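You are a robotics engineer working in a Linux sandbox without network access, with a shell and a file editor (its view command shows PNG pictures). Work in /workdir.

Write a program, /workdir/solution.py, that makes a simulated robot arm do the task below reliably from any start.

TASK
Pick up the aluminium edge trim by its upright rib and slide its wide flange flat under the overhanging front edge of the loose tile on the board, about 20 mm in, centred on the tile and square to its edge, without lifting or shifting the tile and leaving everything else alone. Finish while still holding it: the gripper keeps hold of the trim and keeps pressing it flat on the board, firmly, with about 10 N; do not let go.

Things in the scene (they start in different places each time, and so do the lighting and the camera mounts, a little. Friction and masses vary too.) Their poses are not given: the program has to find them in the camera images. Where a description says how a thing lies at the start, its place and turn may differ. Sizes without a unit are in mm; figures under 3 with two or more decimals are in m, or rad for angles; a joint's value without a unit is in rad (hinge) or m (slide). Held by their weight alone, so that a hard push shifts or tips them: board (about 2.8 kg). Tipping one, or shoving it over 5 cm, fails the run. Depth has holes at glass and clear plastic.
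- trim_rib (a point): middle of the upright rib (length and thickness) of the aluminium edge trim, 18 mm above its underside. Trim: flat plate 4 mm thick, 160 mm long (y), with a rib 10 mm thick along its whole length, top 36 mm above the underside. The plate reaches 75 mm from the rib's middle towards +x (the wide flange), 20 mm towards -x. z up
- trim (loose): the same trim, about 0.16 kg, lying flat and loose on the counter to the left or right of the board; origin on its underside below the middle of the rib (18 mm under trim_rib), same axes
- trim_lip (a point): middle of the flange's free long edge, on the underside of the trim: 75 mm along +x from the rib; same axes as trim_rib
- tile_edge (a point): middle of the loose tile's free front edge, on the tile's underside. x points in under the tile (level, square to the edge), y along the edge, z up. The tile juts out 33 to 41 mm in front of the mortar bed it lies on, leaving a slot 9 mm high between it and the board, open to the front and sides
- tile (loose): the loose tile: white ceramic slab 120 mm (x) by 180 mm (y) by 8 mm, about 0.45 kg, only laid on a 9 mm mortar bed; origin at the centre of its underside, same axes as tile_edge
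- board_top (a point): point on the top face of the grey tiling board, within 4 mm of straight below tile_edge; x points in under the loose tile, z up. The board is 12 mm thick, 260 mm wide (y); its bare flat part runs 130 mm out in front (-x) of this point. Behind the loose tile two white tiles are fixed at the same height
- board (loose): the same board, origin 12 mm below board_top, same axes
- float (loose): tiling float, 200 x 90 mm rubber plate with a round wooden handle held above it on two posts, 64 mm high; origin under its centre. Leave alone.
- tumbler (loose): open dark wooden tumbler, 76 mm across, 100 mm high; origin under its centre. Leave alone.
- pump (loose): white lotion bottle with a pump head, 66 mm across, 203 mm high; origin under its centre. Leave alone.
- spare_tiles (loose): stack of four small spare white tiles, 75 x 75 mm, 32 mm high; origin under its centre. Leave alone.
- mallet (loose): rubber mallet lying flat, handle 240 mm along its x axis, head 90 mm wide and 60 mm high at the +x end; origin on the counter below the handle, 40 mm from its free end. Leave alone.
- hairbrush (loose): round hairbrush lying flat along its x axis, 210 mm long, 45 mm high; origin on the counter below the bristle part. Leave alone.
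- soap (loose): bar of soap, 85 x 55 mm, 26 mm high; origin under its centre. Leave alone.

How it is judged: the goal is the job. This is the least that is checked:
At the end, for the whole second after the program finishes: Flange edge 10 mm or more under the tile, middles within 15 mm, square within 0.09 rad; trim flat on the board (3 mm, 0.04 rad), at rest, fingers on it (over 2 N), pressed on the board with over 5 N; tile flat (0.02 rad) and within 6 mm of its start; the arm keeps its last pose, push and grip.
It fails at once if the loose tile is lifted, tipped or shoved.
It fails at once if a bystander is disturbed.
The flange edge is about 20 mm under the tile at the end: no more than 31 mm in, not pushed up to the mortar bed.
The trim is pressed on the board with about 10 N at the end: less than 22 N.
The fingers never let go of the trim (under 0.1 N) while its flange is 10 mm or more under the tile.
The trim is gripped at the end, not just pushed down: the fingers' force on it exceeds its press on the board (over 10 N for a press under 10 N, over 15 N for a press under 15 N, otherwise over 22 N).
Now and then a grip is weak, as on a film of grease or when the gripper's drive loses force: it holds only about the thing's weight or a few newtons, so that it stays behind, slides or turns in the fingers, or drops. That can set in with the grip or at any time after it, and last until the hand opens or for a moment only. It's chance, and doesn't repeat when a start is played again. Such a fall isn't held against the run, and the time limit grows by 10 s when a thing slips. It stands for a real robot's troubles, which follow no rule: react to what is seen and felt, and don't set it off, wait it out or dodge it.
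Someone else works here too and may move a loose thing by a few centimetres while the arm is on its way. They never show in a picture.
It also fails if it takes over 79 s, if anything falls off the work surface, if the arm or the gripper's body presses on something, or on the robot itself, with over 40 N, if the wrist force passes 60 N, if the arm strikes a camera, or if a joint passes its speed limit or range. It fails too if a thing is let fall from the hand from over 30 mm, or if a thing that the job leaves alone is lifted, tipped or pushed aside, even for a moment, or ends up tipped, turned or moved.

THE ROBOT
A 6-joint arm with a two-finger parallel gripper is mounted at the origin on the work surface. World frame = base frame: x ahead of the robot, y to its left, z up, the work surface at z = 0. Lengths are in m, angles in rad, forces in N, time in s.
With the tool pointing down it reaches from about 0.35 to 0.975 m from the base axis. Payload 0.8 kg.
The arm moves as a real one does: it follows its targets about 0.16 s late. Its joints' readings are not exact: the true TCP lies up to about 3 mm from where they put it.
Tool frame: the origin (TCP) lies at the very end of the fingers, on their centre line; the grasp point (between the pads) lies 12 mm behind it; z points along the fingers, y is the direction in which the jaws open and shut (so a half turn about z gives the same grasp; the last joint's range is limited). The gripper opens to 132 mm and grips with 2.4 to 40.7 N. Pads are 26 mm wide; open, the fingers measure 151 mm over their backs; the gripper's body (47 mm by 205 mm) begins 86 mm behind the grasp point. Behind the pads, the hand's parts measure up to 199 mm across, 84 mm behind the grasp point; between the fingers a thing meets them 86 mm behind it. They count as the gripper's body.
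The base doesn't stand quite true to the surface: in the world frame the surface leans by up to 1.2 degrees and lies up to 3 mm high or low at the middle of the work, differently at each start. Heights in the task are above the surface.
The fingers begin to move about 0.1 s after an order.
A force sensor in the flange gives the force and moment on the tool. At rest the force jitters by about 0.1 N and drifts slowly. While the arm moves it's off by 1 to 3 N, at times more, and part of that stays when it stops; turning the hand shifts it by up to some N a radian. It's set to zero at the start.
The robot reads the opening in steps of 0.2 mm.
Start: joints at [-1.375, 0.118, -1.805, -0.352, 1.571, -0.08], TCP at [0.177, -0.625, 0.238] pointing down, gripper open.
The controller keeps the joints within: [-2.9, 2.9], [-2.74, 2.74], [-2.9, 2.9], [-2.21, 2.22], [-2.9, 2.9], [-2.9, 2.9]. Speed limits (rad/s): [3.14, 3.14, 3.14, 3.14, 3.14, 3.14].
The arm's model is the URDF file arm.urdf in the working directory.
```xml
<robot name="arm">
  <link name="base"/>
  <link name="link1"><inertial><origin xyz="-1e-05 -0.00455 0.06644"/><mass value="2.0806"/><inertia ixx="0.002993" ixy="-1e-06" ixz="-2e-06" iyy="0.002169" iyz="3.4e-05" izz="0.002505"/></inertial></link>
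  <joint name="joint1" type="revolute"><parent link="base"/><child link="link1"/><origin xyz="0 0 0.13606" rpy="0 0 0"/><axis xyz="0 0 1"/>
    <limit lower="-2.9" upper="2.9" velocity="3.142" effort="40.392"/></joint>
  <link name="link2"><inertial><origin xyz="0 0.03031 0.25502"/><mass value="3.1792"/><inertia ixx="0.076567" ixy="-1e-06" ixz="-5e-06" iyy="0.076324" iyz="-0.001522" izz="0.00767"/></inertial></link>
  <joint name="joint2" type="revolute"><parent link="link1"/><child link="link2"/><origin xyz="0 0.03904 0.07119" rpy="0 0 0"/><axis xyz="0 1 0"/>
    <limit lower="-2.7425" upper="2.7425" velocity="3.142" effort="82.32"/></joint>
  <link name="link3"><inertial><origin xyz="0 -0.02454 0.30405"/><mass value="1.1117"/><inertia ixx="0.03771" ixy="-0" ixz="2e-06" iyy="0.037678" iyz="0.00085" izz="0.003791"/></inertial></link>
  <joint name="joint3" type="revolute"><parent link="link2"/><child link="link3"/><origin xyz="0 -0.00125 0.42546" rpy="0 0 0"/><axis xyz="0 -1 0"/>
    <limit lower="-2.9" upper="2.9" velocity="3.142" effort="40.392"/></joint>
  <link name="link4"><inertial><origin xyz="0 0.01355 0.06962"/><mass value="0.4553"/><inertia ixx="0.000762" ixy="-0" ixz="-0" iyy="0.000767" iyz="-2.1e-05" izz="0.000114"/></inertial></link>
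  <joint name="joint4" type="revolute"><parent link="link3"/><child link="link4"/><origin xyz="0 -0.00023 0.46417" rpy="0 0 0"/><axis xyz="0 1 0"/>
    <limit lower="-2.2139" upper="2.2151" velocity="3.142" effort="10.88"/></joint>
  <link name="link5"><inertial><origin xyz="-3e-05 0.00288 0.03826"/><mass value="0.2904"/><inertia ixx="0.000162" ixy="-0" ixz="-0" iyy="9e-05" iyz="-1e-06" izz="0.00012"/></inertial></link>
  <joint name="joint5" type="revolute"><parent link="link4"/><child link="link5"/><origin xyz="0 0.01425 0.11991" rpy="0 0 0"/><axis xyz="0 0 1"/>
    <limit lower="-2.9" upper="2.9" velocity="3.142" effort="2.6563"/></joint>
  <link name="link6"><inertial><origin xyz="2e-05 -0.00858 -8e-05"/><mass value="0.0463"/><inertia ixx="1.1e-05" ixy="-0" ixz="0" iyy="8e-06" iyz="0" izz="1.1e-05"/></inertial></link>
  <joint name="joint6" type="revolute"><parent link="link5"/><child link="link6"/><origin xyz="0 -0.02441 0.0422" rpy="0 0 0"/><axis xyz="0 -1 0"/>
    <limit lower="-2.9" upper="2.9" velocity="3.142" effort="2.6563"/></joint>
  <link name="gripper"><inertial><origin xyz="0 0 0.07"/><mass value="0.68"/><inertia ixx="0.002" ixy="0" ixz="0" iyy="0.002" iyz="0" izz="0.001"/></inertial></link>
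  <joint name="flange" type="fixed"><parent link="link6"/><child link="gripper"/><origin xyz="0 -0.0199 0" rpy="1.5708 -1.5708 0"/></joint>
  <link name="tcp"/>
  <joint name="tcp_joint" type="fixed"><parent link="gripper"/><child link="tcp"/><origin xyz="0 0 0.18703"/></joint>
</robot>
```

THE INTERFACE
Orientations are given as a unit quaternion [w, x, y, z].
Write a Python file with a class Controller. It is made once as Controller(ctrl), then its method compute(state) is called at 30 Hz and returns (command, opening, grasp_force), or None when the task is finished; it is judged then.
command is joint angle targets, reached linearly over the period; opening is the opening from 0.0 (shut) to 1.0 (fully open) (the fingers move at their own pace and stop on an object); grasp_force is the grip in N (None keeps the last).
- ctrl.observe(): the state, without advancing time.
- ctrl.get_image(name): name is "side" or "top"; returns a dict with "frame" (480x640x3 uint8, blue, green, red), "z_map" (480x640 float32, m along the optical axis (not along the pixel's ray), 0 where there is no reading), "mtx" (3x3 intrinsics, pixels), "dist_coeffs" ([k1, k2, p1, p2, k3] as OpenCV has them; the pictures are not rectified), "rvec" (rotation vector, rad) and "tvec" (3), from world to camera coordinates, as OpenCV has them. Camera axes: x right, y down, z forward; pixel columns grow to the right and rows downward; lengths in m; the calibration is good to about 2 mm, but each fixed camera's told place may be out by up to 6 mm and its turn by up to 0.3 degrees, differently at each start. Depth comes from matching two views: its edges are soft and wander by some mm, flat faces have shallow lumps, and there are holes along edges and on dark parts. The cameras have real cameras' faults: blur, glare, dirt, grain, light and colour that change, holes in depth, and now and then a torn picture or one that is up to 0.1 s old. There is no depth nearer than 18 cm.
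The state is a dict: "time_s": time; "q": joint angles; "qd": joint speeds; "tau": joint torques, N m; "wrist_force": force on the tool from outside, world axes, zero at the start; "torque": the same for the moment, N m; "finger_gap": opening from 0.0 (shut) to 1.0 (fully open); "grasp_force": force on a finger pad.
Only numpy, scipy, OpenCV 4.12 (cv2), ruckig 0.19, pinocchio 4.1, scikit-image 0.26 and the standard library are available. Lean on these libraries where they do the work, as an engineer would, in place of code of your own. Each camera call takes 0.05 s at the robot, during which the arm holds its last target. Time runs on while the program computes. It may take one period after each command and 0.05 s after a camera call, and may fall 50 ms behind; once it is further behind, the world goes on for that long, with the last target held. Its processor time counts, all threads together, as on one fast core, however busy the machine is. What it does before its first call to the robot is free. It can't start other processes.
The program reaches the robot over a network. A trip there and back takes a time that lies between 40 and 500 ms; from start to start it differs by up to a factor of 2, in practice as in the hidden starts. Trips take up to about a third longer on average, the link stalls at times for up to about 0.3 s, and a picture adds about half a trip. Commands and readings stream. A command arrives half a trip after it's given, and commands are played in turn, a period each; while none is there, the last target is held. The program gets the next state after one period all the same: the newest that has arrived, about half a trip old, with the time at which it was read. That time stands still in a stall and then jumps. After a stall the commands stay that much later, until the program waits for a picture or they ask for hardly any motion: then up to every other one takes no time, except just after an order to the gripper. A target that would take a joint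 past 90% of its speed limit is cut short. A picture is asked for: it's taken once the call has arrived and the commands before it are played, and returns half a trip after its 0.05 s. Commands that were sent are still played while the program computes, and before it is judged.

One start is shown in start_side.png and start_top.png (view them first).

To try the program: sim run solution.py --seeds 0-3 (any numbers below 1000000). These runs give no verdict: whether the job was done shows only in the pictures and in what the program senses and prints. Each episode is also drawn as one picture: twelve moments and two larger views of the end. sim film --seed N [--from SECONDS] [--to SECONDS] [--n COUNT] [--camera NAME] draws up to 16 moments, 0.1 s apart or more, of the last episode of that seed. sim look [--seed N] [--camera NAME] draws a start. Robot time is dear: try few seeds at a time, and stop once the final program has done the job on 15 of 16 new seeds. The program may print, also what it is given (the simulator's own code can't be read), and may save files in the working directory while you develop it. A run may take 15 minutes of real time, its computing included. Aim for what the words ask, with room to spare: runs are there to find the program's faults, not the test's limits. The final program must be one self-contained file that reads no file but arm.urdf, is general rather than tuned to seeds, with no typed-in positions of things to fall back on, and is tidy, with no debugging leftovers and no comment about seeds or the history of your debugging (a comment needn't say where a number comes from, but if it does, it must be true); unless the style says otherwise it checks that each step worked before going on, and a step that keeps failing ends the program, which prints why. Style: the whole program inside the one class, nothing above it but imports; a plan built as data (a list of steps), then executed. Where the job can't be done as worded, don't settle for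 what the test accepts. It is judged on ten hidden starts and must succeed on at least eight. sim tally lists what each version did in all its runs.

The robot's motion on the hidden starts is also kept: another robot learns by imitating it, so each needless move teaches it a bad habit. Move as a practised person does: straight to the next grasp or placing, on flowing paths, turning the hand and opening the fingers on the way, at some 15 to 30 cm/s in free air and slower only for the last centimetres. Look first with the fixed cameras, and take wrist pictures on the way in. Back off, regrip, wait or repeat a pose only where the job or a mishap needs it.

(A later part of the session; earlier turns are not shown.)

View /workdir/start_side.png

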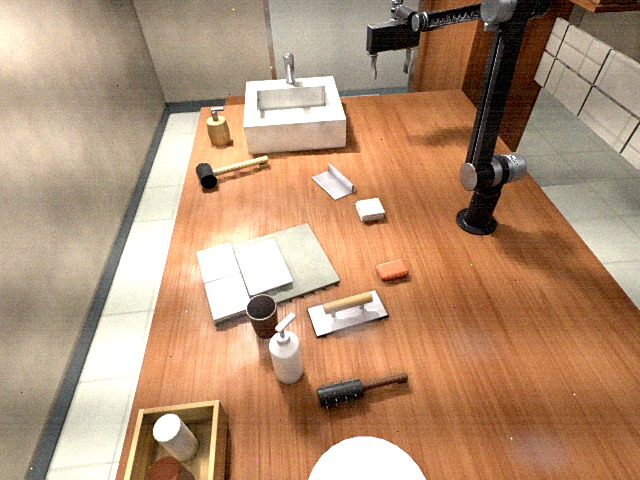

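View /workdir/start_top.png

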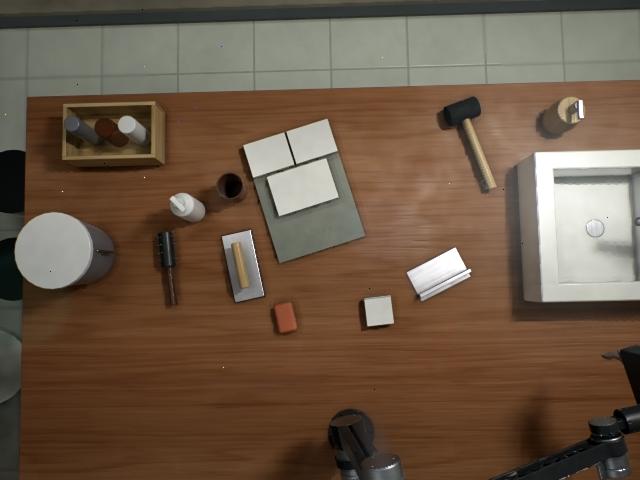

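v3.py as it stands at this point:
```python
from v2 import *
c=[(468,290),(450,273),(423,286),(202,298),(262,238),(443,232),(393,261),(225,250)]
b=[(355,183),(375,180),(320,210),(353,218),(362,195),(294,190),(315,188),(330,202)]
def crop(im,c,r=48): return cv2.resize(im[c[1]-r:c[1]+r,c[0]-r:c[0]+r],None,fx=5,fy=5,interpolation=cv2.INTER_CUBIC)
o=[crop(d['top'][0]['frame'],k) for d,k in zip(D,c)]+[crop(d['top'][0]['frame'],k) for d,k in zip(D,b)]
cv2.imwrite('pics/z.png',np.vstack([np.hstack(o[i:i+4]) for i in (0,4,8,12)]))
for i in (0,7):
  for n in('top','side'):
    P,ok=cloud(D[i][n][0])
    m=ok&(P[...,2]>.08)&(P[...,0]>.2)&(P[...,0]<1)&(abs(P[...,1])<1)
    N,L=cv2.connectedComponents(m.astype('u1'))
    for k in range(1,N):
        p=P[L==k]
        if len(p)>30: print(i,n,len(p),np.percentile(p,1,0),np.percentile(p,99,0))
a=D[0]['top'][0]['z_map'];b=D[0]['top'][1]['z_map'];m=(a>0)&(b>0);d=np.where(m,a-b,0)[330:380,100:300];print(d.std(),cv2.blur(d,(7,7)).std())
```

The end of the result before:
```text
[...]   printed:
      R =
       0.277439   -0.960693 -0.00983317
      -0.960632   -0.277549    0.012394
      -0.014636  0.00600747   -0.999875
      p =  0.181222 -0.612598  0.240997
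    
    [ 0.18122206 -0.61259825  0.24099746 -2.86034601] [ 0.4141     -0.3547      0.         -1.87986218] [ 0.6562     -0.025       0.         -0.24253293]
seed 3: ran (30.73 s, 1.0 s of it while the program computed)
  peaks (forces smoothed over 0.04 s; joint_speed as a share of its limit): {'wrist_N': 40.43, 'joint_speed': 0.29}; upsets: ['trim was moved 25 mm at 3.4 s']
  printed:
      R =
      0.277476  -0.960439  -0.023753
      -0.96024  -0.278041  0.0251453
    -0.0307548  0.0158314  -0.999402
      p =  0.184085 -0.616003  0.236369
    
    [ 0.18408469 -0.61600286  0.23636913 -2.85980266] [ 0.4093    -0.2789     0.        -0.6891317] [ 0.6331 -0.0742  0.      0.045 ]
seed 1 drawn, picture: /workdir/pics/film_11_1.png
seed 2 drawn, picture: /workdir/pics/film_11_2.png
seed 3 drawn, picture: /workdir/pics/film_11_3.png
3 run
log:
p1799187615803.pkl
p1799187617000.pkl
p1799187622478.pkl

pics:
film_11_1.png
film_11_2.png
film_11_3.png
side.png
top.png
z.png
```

```bash
cd /workdir; cat > pl.py <<'E'
import numpy as np,cv2,pinocchio as pin
m=pin.buildModelFromUrdf('arm.urdf');dd=m.createData();fid=m.getFrameId('tcp')
def fk(q): pin.framesForwardKinematics(m,dd,np.array(q));return dd.oMf[fid].copy()
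COL=[(0,0,220),(0,150,0),(220,0,0),(0,160,200),(200,0,200),(0,0,0)]
def plot(t,Y,title,lim=None,W=1900,H=230,tags=None):
    Y=np.array(Y).reshape(len(t),-1);o=np.full((H,W,3),255,'u1');lo,hi=lim or (Y.min(),Y.max()+1e-9)
    X=lambda t:((t-t0)/(t1-t0)*(W-60)+55);t0,t1=t[0],t[-1];V=lambda y:H-8-(np.clip(y,lo,hi)-lo)/(hi-lo)*(H-20)
    for y in np.linspace(lo,hi,5): cv2.line(o,(55,int(V(y))),(W,int(V(y))),(210,)*3);cv2.putText(o,'%.3g'%y,(0,int(V(y))+4),0,.4,(0,0,0))
    for x in range(int(t0)+1,int(t1)+1): cv2.line(o,(int(X(x)),0),(int(X(x)),H),(225,)*3);cv2.putText(o,str(x),(int(X(x)),H-2),0,.35,(0,0,0))
    for k in range(Y.shape[1]): cv2.polylines(o,[np.c_[X(t),V(Y[:,k])].astype('i4')],0,COL[k%6],1,cv2.LINE_AA)
    if tags:
        for i in range(len(t)):
            if i==0 or tags[i]!=tags[i-1]: cv2.putText(o,'|'+tags[i],(int(X(t[i])),40+12*(i%3)),0,.4,(0,0,0))
    cv2.putText(o,title,(60,18),0,.55,(0,0,0));return o
E
cat > a1.py <<'E'
from pl import *
import pickle,glob,sys
L,I,S=pickle.load(open(sorted(glob.glob('log/p*'))[int(sys.argv[1])],'rb'))
t=np.array([l[1]['time_s'] for l in L]);q=np.array([l[1]['q'] for l in L]);qc=np.array([l[2] for l in L]);tags=[l[0] for l in L];print(L[100][3])
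A=[fk(a) for a in q];B=[fk(a) for a in qc]
g=np.array([pin.computeGeneralizedGravity(m,dd,a).copy() for a in q])
cv2.imwrite('pics/z.png',np.vstack([plot(t,qc,'qc',tags=tags),plot(t,qc-q,'qc-q',(-.03,.03),H=330),plot(t,np.array([l[1]['tau'] for l in L])-g,'tau-g',(-10,10)),
plot(t,[(a.translation-b.translation)*1e3 for a,b in zip(A,B)],'pos err',(-20,20)),plot(t,[pin.log3(a.rotation@b.rotation.T) for a,b in zip(A,B)],'rot err',(-.04,.04)),
plot(t,[l[1]['wrist_force'] for l in L],'F',(-10,30)),plot(t,[l[1]['torque'] for l in L],'M'),plot(t,[(l[1]['finger_gap']*132,l[1]['grasp_force']) for l in L],'grip',(0,60))]))
E
python3 a1.py 1
```

View /workdir/pics/z.png

View /workdir/pics/film_11_1.png

```text
[0.4034     0.4032     0.06485926 2.93705973]
```

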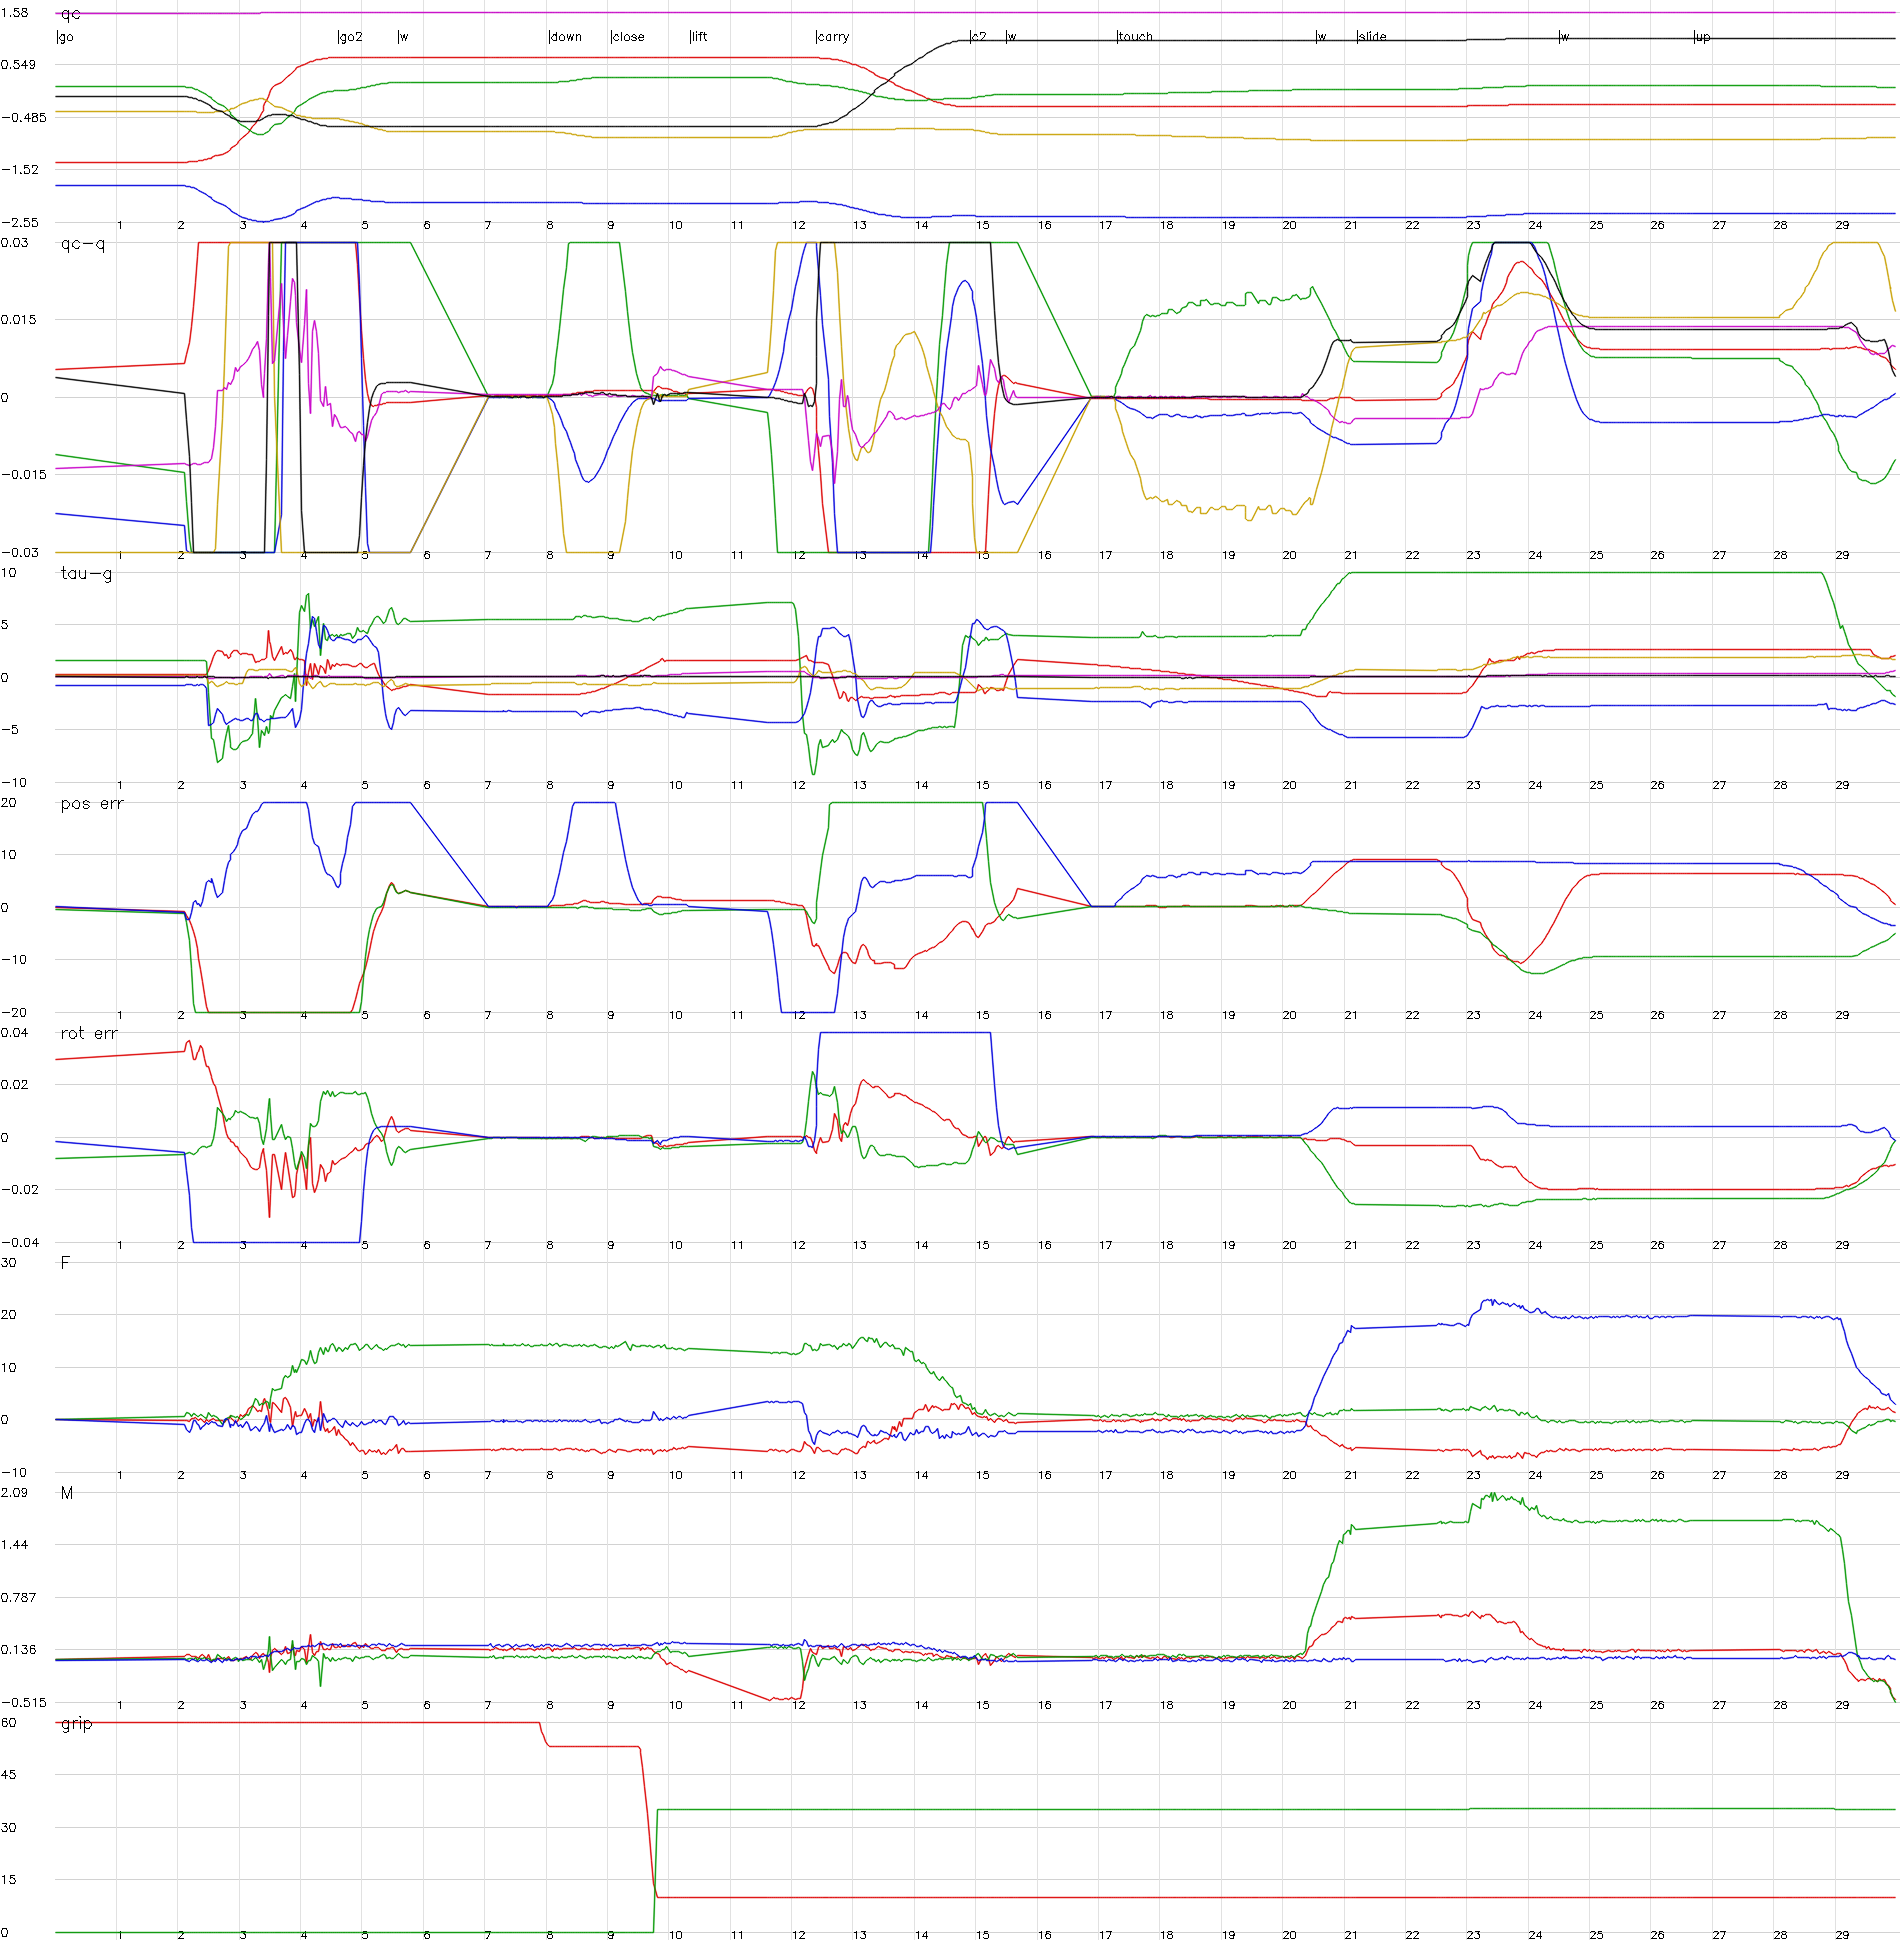

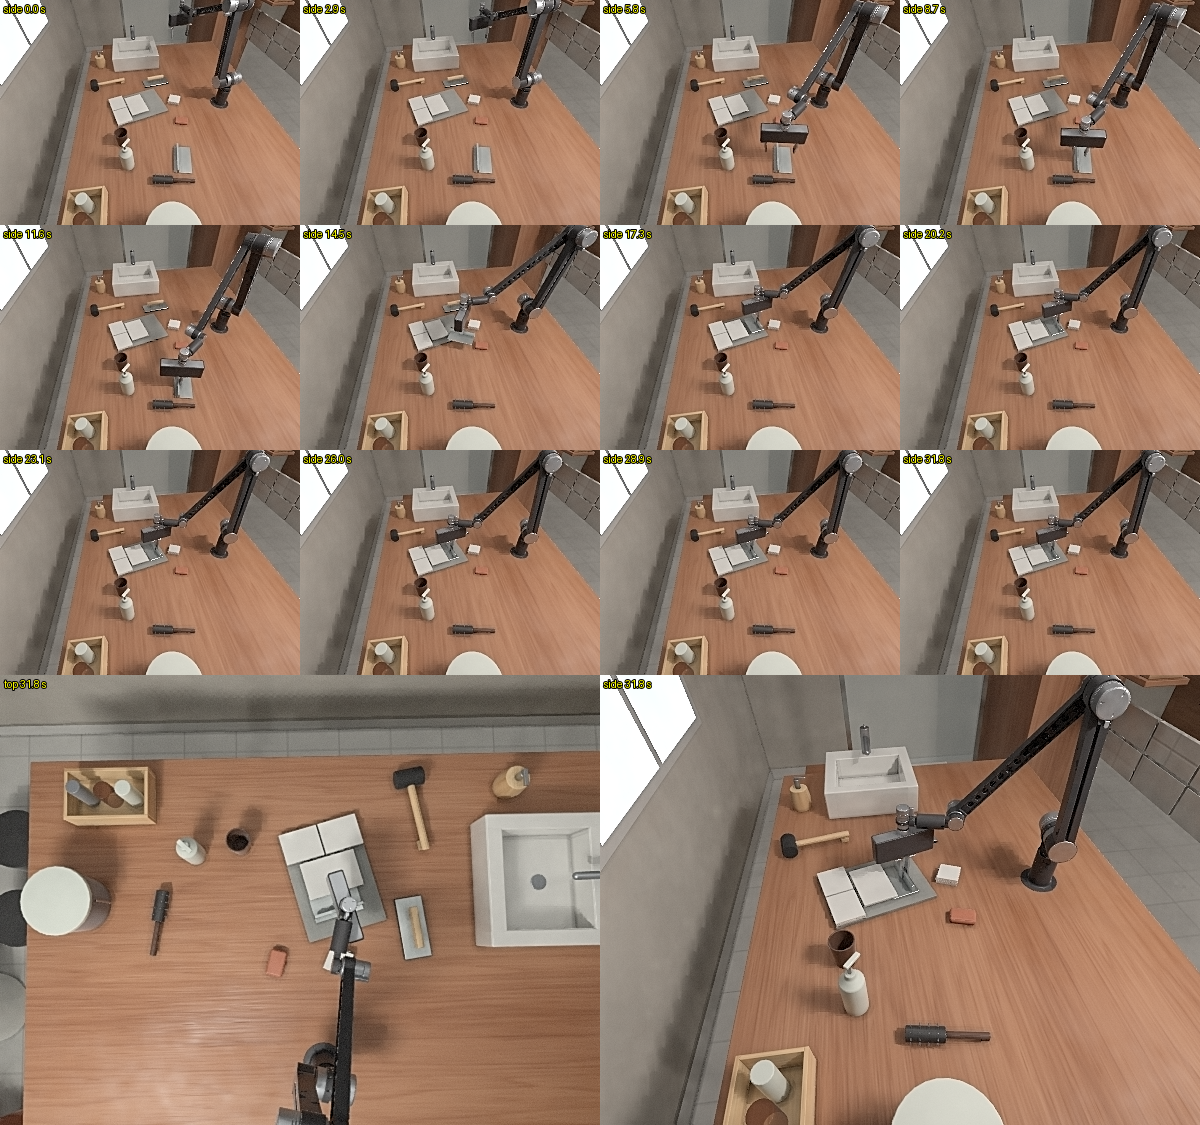

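```bash
cd /workdir; cat > a2.py <<'E'
from pl import *
import pickle,glob,sys
np.set_printoptions(precision=4,suppress=True,linewidth=200)
O=[]
for f in sorted(glob.glob('log/p*')):
  L,I,S=pickle.load(open(f,'rb'));print(f)
  for i in range(25,len(L)-1):
    if L[i+1][1]['time_s']-L[i][1]['time_s']>.55 or L[i][0]!=L[i+1][0]:
      if abs(L[i][2]-L[i-19][2]).max()>1e-6: continue
      st=L[i][1]
      if L[i][0]=='w' and L[i+1][0] in('touch','down'): F0,M0=st['wrist_force'],st['torque']
      q=np.array(st['q']);J=pin.computeFrameJacobian(m,dd,q,m.getFrameId('gripper'),pin.LOCAL_WORLD_ALIGNED)
      w=np.r_[st['wrist_force']-F0,st['torque']-M0];tau=-J.T@w;e=L[i][2]-q
      print(L[i][0],L[i+1][0],'w',w,'\n   tau',tau,'e',e,'K',(tau/e).round(0), st['finger_gap']*132)
  for tag,p,st in I[1:]:
    P=fk(st['q']).translation;P[2]=.02
    for n in p:
      im=p[n];c=cv2.projectPoints(P[None],np.array(im['rvec']),np.array(im['tvec']),im['mtx'],None)[0].ravel().astype(int);r=55
      O.append(cv2.resize(im['frame'][c[1]-r:c[1]+r,c[0]-r:c[0]+r],None,fx=3,fy=3,interpolation=2))
cv2.imwrite('pics/z.png',np.hstack([np.vstack(O[i+k:i+10:2]) for i in (0,10,20) for k in(0,1)]))
E
python3 a2.py
```

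View /workdir/pics/z.png

```text
log/p1799187615803.pkl
w down w [0. 0. 0. 0. 0. 0.] 
   tau [0. 0. 0. 0. 0. 0.] e [-0.0001 -0.      0.      0.0001  0.0001  0.    ] K [-0. -0.  0.  0.  0.  0.] 52.863835575033995
close lift w [-0.9661  0.3612  3.0728  0.0996  0.3461  0.0016] 
   tau [ 0.1967  1.3472 -0.6159  0.1459  0.2013 -0.0032] e [ 0.0029  0.0004 -0.0004  0.0011  0.0027 -0.0008] K [  68. 3333. 1387.  132.   76.    4.] 9.724950884086443
w slide w [-9.2558  1.6545 13.6774  0.1208  1.3089  0.0806] 
   tau [-0.9648  6.4101 -0.9972  0.5417 -0.0288  0.0597] e [ 0.      0.0061 -0.006   0.0077 -0.0006  0.0035] K [-937461.    1047.     167.      70.      48.      17.] 9.724950884086443
w up w [-9.8137  1.8925 16.5518  0.1574  1.4916  0.082 ] 
   tau [-1.1121  8.4615 -2.119   0.8045 -0.0515  0.0553] e [-0.0061  0.0077 -0.0012  0.0122 -0.0022  0.0017] K [ 182. 1095. 1822.   66.   24.   32.] 9.974308599063018
log/p1799187617000.pkl
w down w [0. 0. 0. 0. 0. 0.] 
   tau [0. 0. 0. 0. 0. 0.] e [ 0.0002 -0.      0.      0.0001  0.0006  0.    ] K [ 0. -0.  0.  0.  0.  0.] 54.35998186489345
close lift w [ 0.3916 -0.7124  0.6542 -0.2936  0.0567  0.0212] 
   tau [ 0.427   0.1423 -0.0001 -0.1316  0.2262  0.0168] e [ 0.0006  0.0004 -0.0006  0.0001  0.0042  0.0008] K [  736.   366.     0. -1549.    54.    20.] 9.724950884086443
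w slide w [  0.0519 -12.2496  17.8536   0.3844   1.6336  -0.203 ] 
   tau [ 5.7563  6.4603 -7.5272  1.3706  0.6013 -0.2022] e [-0.0006  0.0069 -0.0092  0.0092 -0.0043  0.0105] K [-10203.    931.    820.    149.   -139.    -19.] 9.724950884086443
w up w [ -0.0633 -14.4522  20.0721  -0.0256   1.7004  -0.1513] 
   tau [ 7.2358  8.2177 -8.5799  1.7661  1.0761 -0.1186] e [ 0.0093  0.0076 -0.0049  0.0153  0.0137  0.013 ] K [ 782. 1086. 1758.  115.   79.   -9.] 9.974308599063018
log/p1799187622478.pkl
w down w [0. 0. 0. 0. 0. 0.] 
   tau [0. 0. 0. 0. 0. 0.] e [-0.0001  0.     -0.      0.0001  0.0001  0.    ] K [-0.  0. -0.  0.  0.  0.] 52.863835575033995
close lift w [-5.4532  3.6843 21.9044  0.5428  0.6728 -0.01  ] 
   tau [ 0.0453 10.0352 -5.861   2.54    0.0562 -0.012 ] e [-0.0005  0.017  -0.0116  0.0317  0.0095 -0.0012] K [-96. 590. 503.  80.   6.  10.] 0.49871542995315093
w slide w [-22.2603   3.3536  30.7922   1.0854   4.5852   0.0442] 
   tau [-0.0935 11.5469  1.0891 -0.574   0.13    0.0247] e [-0.0009  0.0114  0.0017 -0.0009  0.0017  0.0088] K [ 110. 1012.  633.  619.   77.    3.] 0.49871542995315093
w up w [-22.3899   1.2117  29.9963   0.5853   4.4579   0.2398] 
   tau [ 0.9649 12.46    0.512  -0.447   0.6761  0.3502] e [0.013  0.0157 0.0106 0.0039 0.0274 0.0212] K [  74.  793.   48. -115.   25.   17.] 0.49871542995315093
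```

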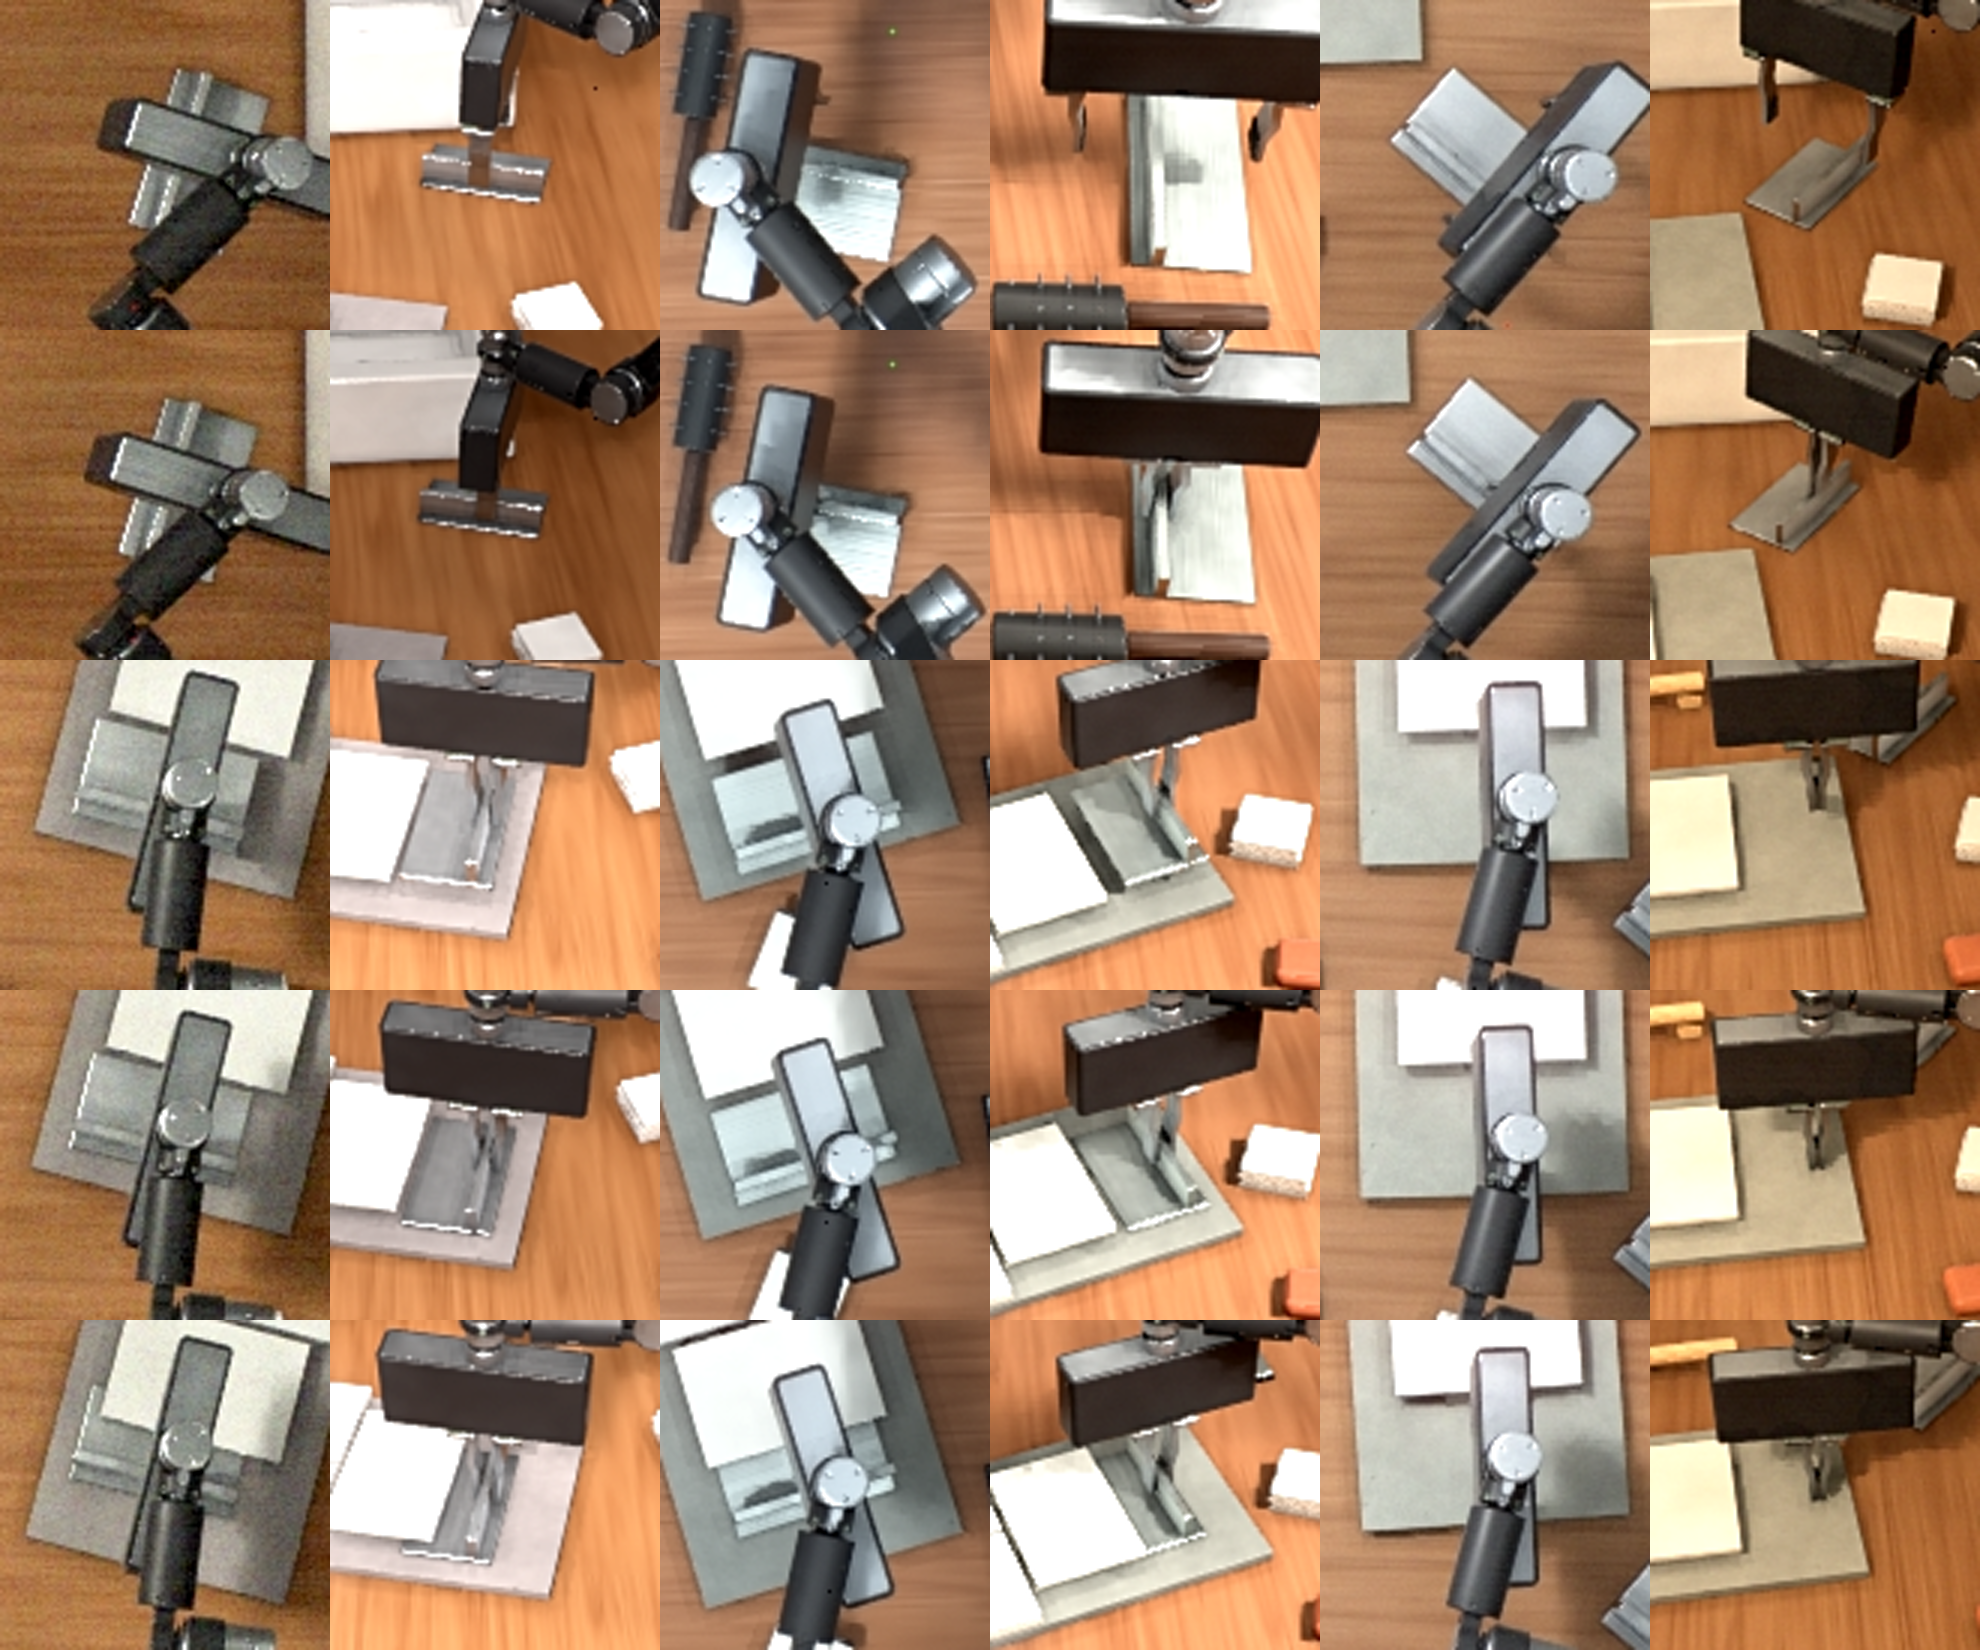

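```bash
cd /workdir; cat > a3.py <<'E'
from pl import *
import pickle,glob,sys
np.set_printoptions(precision=4,suppress=True,linewidth=200)
O=[]
for f in sorted(glob.glob('log/p*')):
  L,I,S=pickle.load(open(f,'rb'));print(f)
  i0=[l[0] for l in L].index('touch');W=np.array([np.r_[l[1]['wrist_force'],l[1]['torque']] for l in L]);W-=W[i0:i0+30].mean(0)
  g=np.array([pin.computeGeneralizedGravity(m,dd,np.array(l[1]['q'])).copy() for l in L]);T=np.array([l[1]['tau'] for l in L])-g
  print('free',T[i0+30])
  for i in range(i0,len(L)-1):
    if L[i][0]!=L[i+1][0] and L[i][0]=='w':
      st=L[i][1];q=np.array(st['q']);J=pin.computeFrameJacobian(m,dd,q,m.getFrameId('gripper'),pin.LOCAL_WORLD_ALIGNED)
      w=W[i-3:i+1].mean(0);tau=-J.T@w;e=L[i][2]-q
      print('w',w,'Mtcp',w[3:]+np.cross([0,0,.197],w[:3]),'\n   ext',tau,'\n   mot',T[i],'\n   e',e,'K',(tau/e).round(0))
  t=np.array([l[1]['time_s'] for l in L])[i0:];q=np.array([l[1]['q'] for l in L])[i0:];qc=np.array([l[2] for l in L])[i0:]
  P=np.array([fk(a).translation for a in q]);C=np.array([fk(a).translation for a in qc])
  if len(O)<8:O+=[plot(t,np.c_[P-P[-70],C-P[-70]]*1e3,'pos',(-20,20)),plot(t,W[i0:,:3],'F'),plot(t,T[i0:]/[10,10,10,2,1,.3],'tau',(-1,1.5)),plot(t,W[i0:,3:]+np.cross([0,0,.197],W[i0:,:3]),'Mtcp',(-1,1))]
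cv2.imwrite('pics/z.png',np.vstack(O))
E
python3 a3.py
```

View /workdir/pics/z.png

```text
log/p1799187615803.pkl
free [ 1.3768  4.5282 -2.5686 -1.0959  0.0808  0.0753]
w [-5.1888  0.5265 15.1066  0.1217  1.3005  0.047 ] Mtcp [0.018  0.2783 0.047 ] 
   ext [-0.3161  7.2105 -3.3381  0.9501  0.0006  0.0262] 
   mot [ 1.1442 10.8038 -4.6232  0.332  -0.1037  0.1079] 
   e [ 0.      0.0061 -0.006   0.0077 -0.0006  0.0035] K [-307128.    1178.     558.     123.      -1.       7.]
w [-6.085   0.8325 18.1355  0.1532  1.4829  0.0343] Mtcp [-0.0108  0.2841  0.0343] 
   ext [-0.4678  9.4102 -4.3753  1.2247 -0.019   0.0079] 
   mot [-2.2794 12.5688 -1.4399  1.5615 -0.0993 -0.0645] 
   e [-0.0061  0.0077 -0.0012  0.0122 -0.0022  0.0017] K [  77. 1218. 3761.  101.    9.    5.]
log/p1799187617000.pkl
free [ 0.394   3.8053 -2.3051 -1.1501  0.1215 -0.0919]
w [-5.4201  0.929  19.4296  0.4867  1.5623 -0.0013] Mtcp [ 0.3037  0.4945 -0.0013] 
   ext [-0.0108  7.2786 -4.5396  1.284  -0.013  -0.0014] 
   mot [-1.5437 10.1167 -5.7779  0.6508  0.0748  0.0803] 
   e [-0.0006  0.0069 -0.0092  0.0092 -0.0043  0.0105] K [  19. 1049.  495.  140.    3.   -0.]
w [-5.6002 -1.2359 21.9566  0.0808  1.6744  0.0274] Mtcp [0.3243 0.5712 0.0274] 
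   ext [ 0.9697  9.1918 -5.8315  1.7048  0.4579  0.059 ] 
   mot [ 2.6219 11.6486 -2.7291  1.8896  0.3082  0.1473] 
   e [ 0.0093  0.0076 -0.0049  0.0153  0.0137  0.013 ] K [ 105. 1215. 1195.  111.   33.    5.]
log/p1799187622478.pkl
free [ 1.3761  5.0352 -3.355  -0.6977 -0.025   0.0916]
w [-22.4538   5.1131  30.8232   1.1215   4.5573   0.0224] Mtcp [0.1142 0.1339 0.0224] 
   ext [-0.9955 11.5745  1.3153 -0.5748  0.0153  0.0017] 
   mot [ 0.2277 14.8958 -2.6576 -0.7883  0.1018  0.0817] 
   e [-0.0009  0.0114  0.0017 -0.0009  0.0017  0.0088] K [1169. 1014.  765.  620.    9.    0.]
w [-22.5115   2.8494  30.0727   0.6154   4.4478   0.2203] Mtcp [0.0541 0.013  0.2203] 
   ext [ 0.063  12.5007  0.6837 -0.4516  0.5758  0.3297] 
   mot [ 1.6389 15.9476  2.8163  0.7656  0.3652  0.4446] 
   e [0.013  0.0157 0.0106 0.0039 0.0274 0.0212] K [   5.  795.   65. -116.   21.   16.]
```

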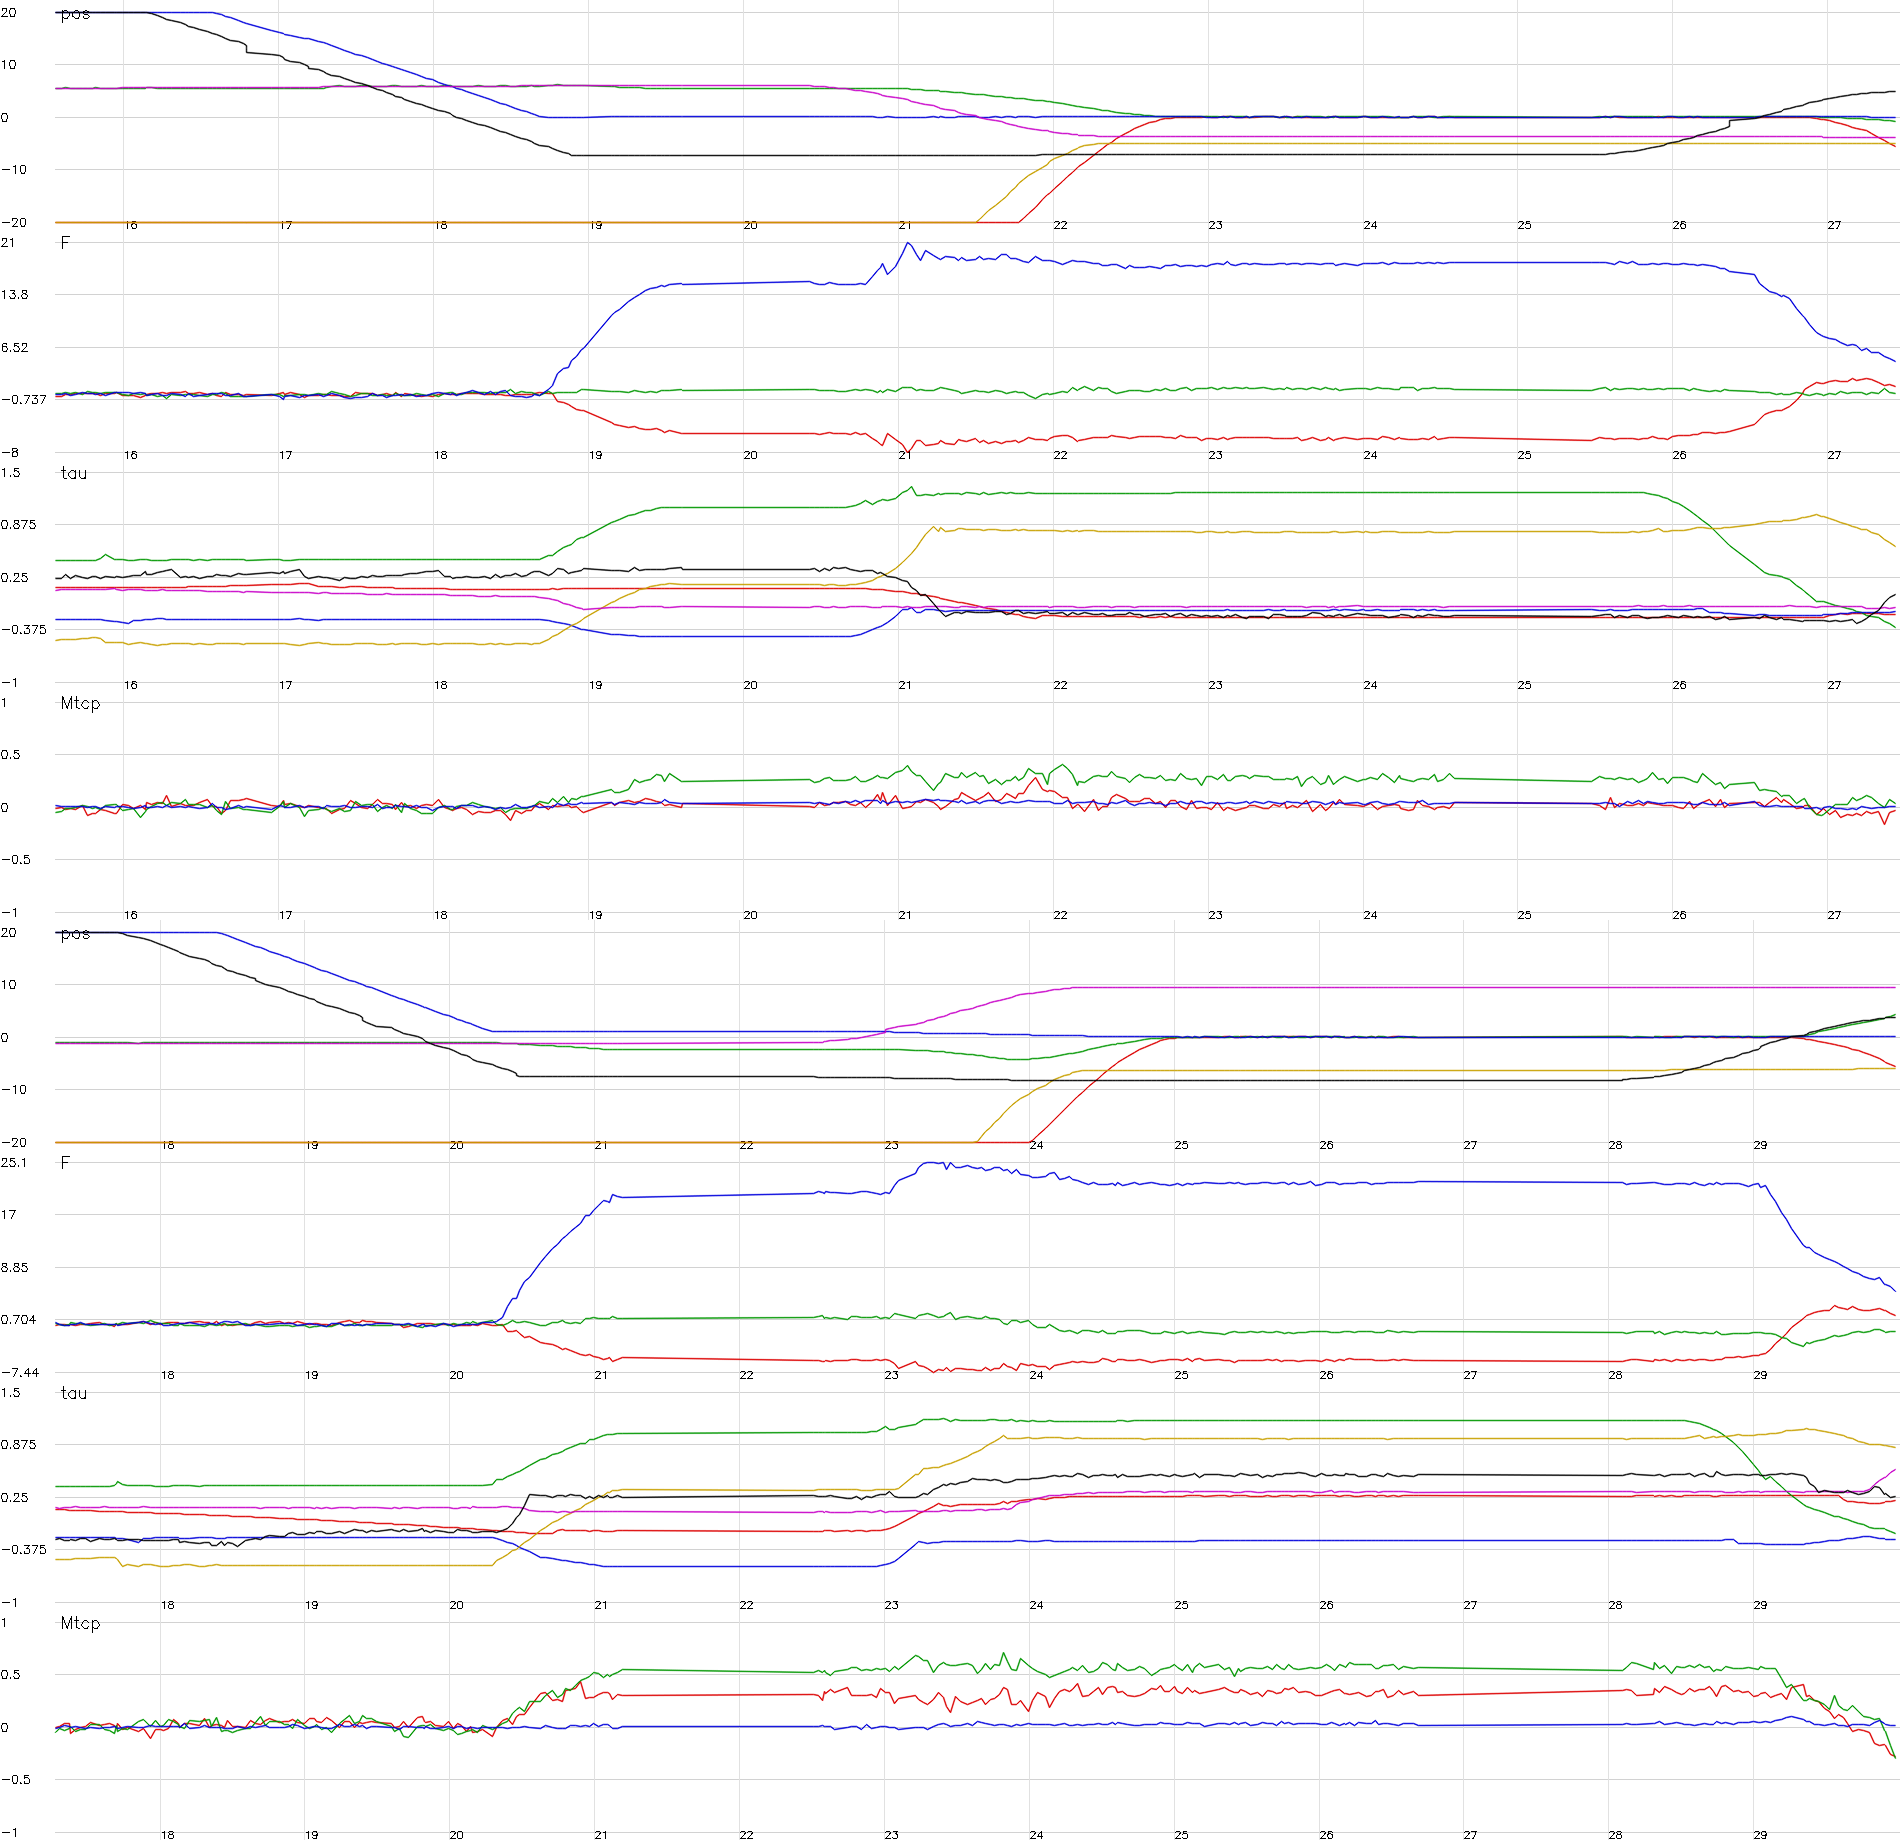

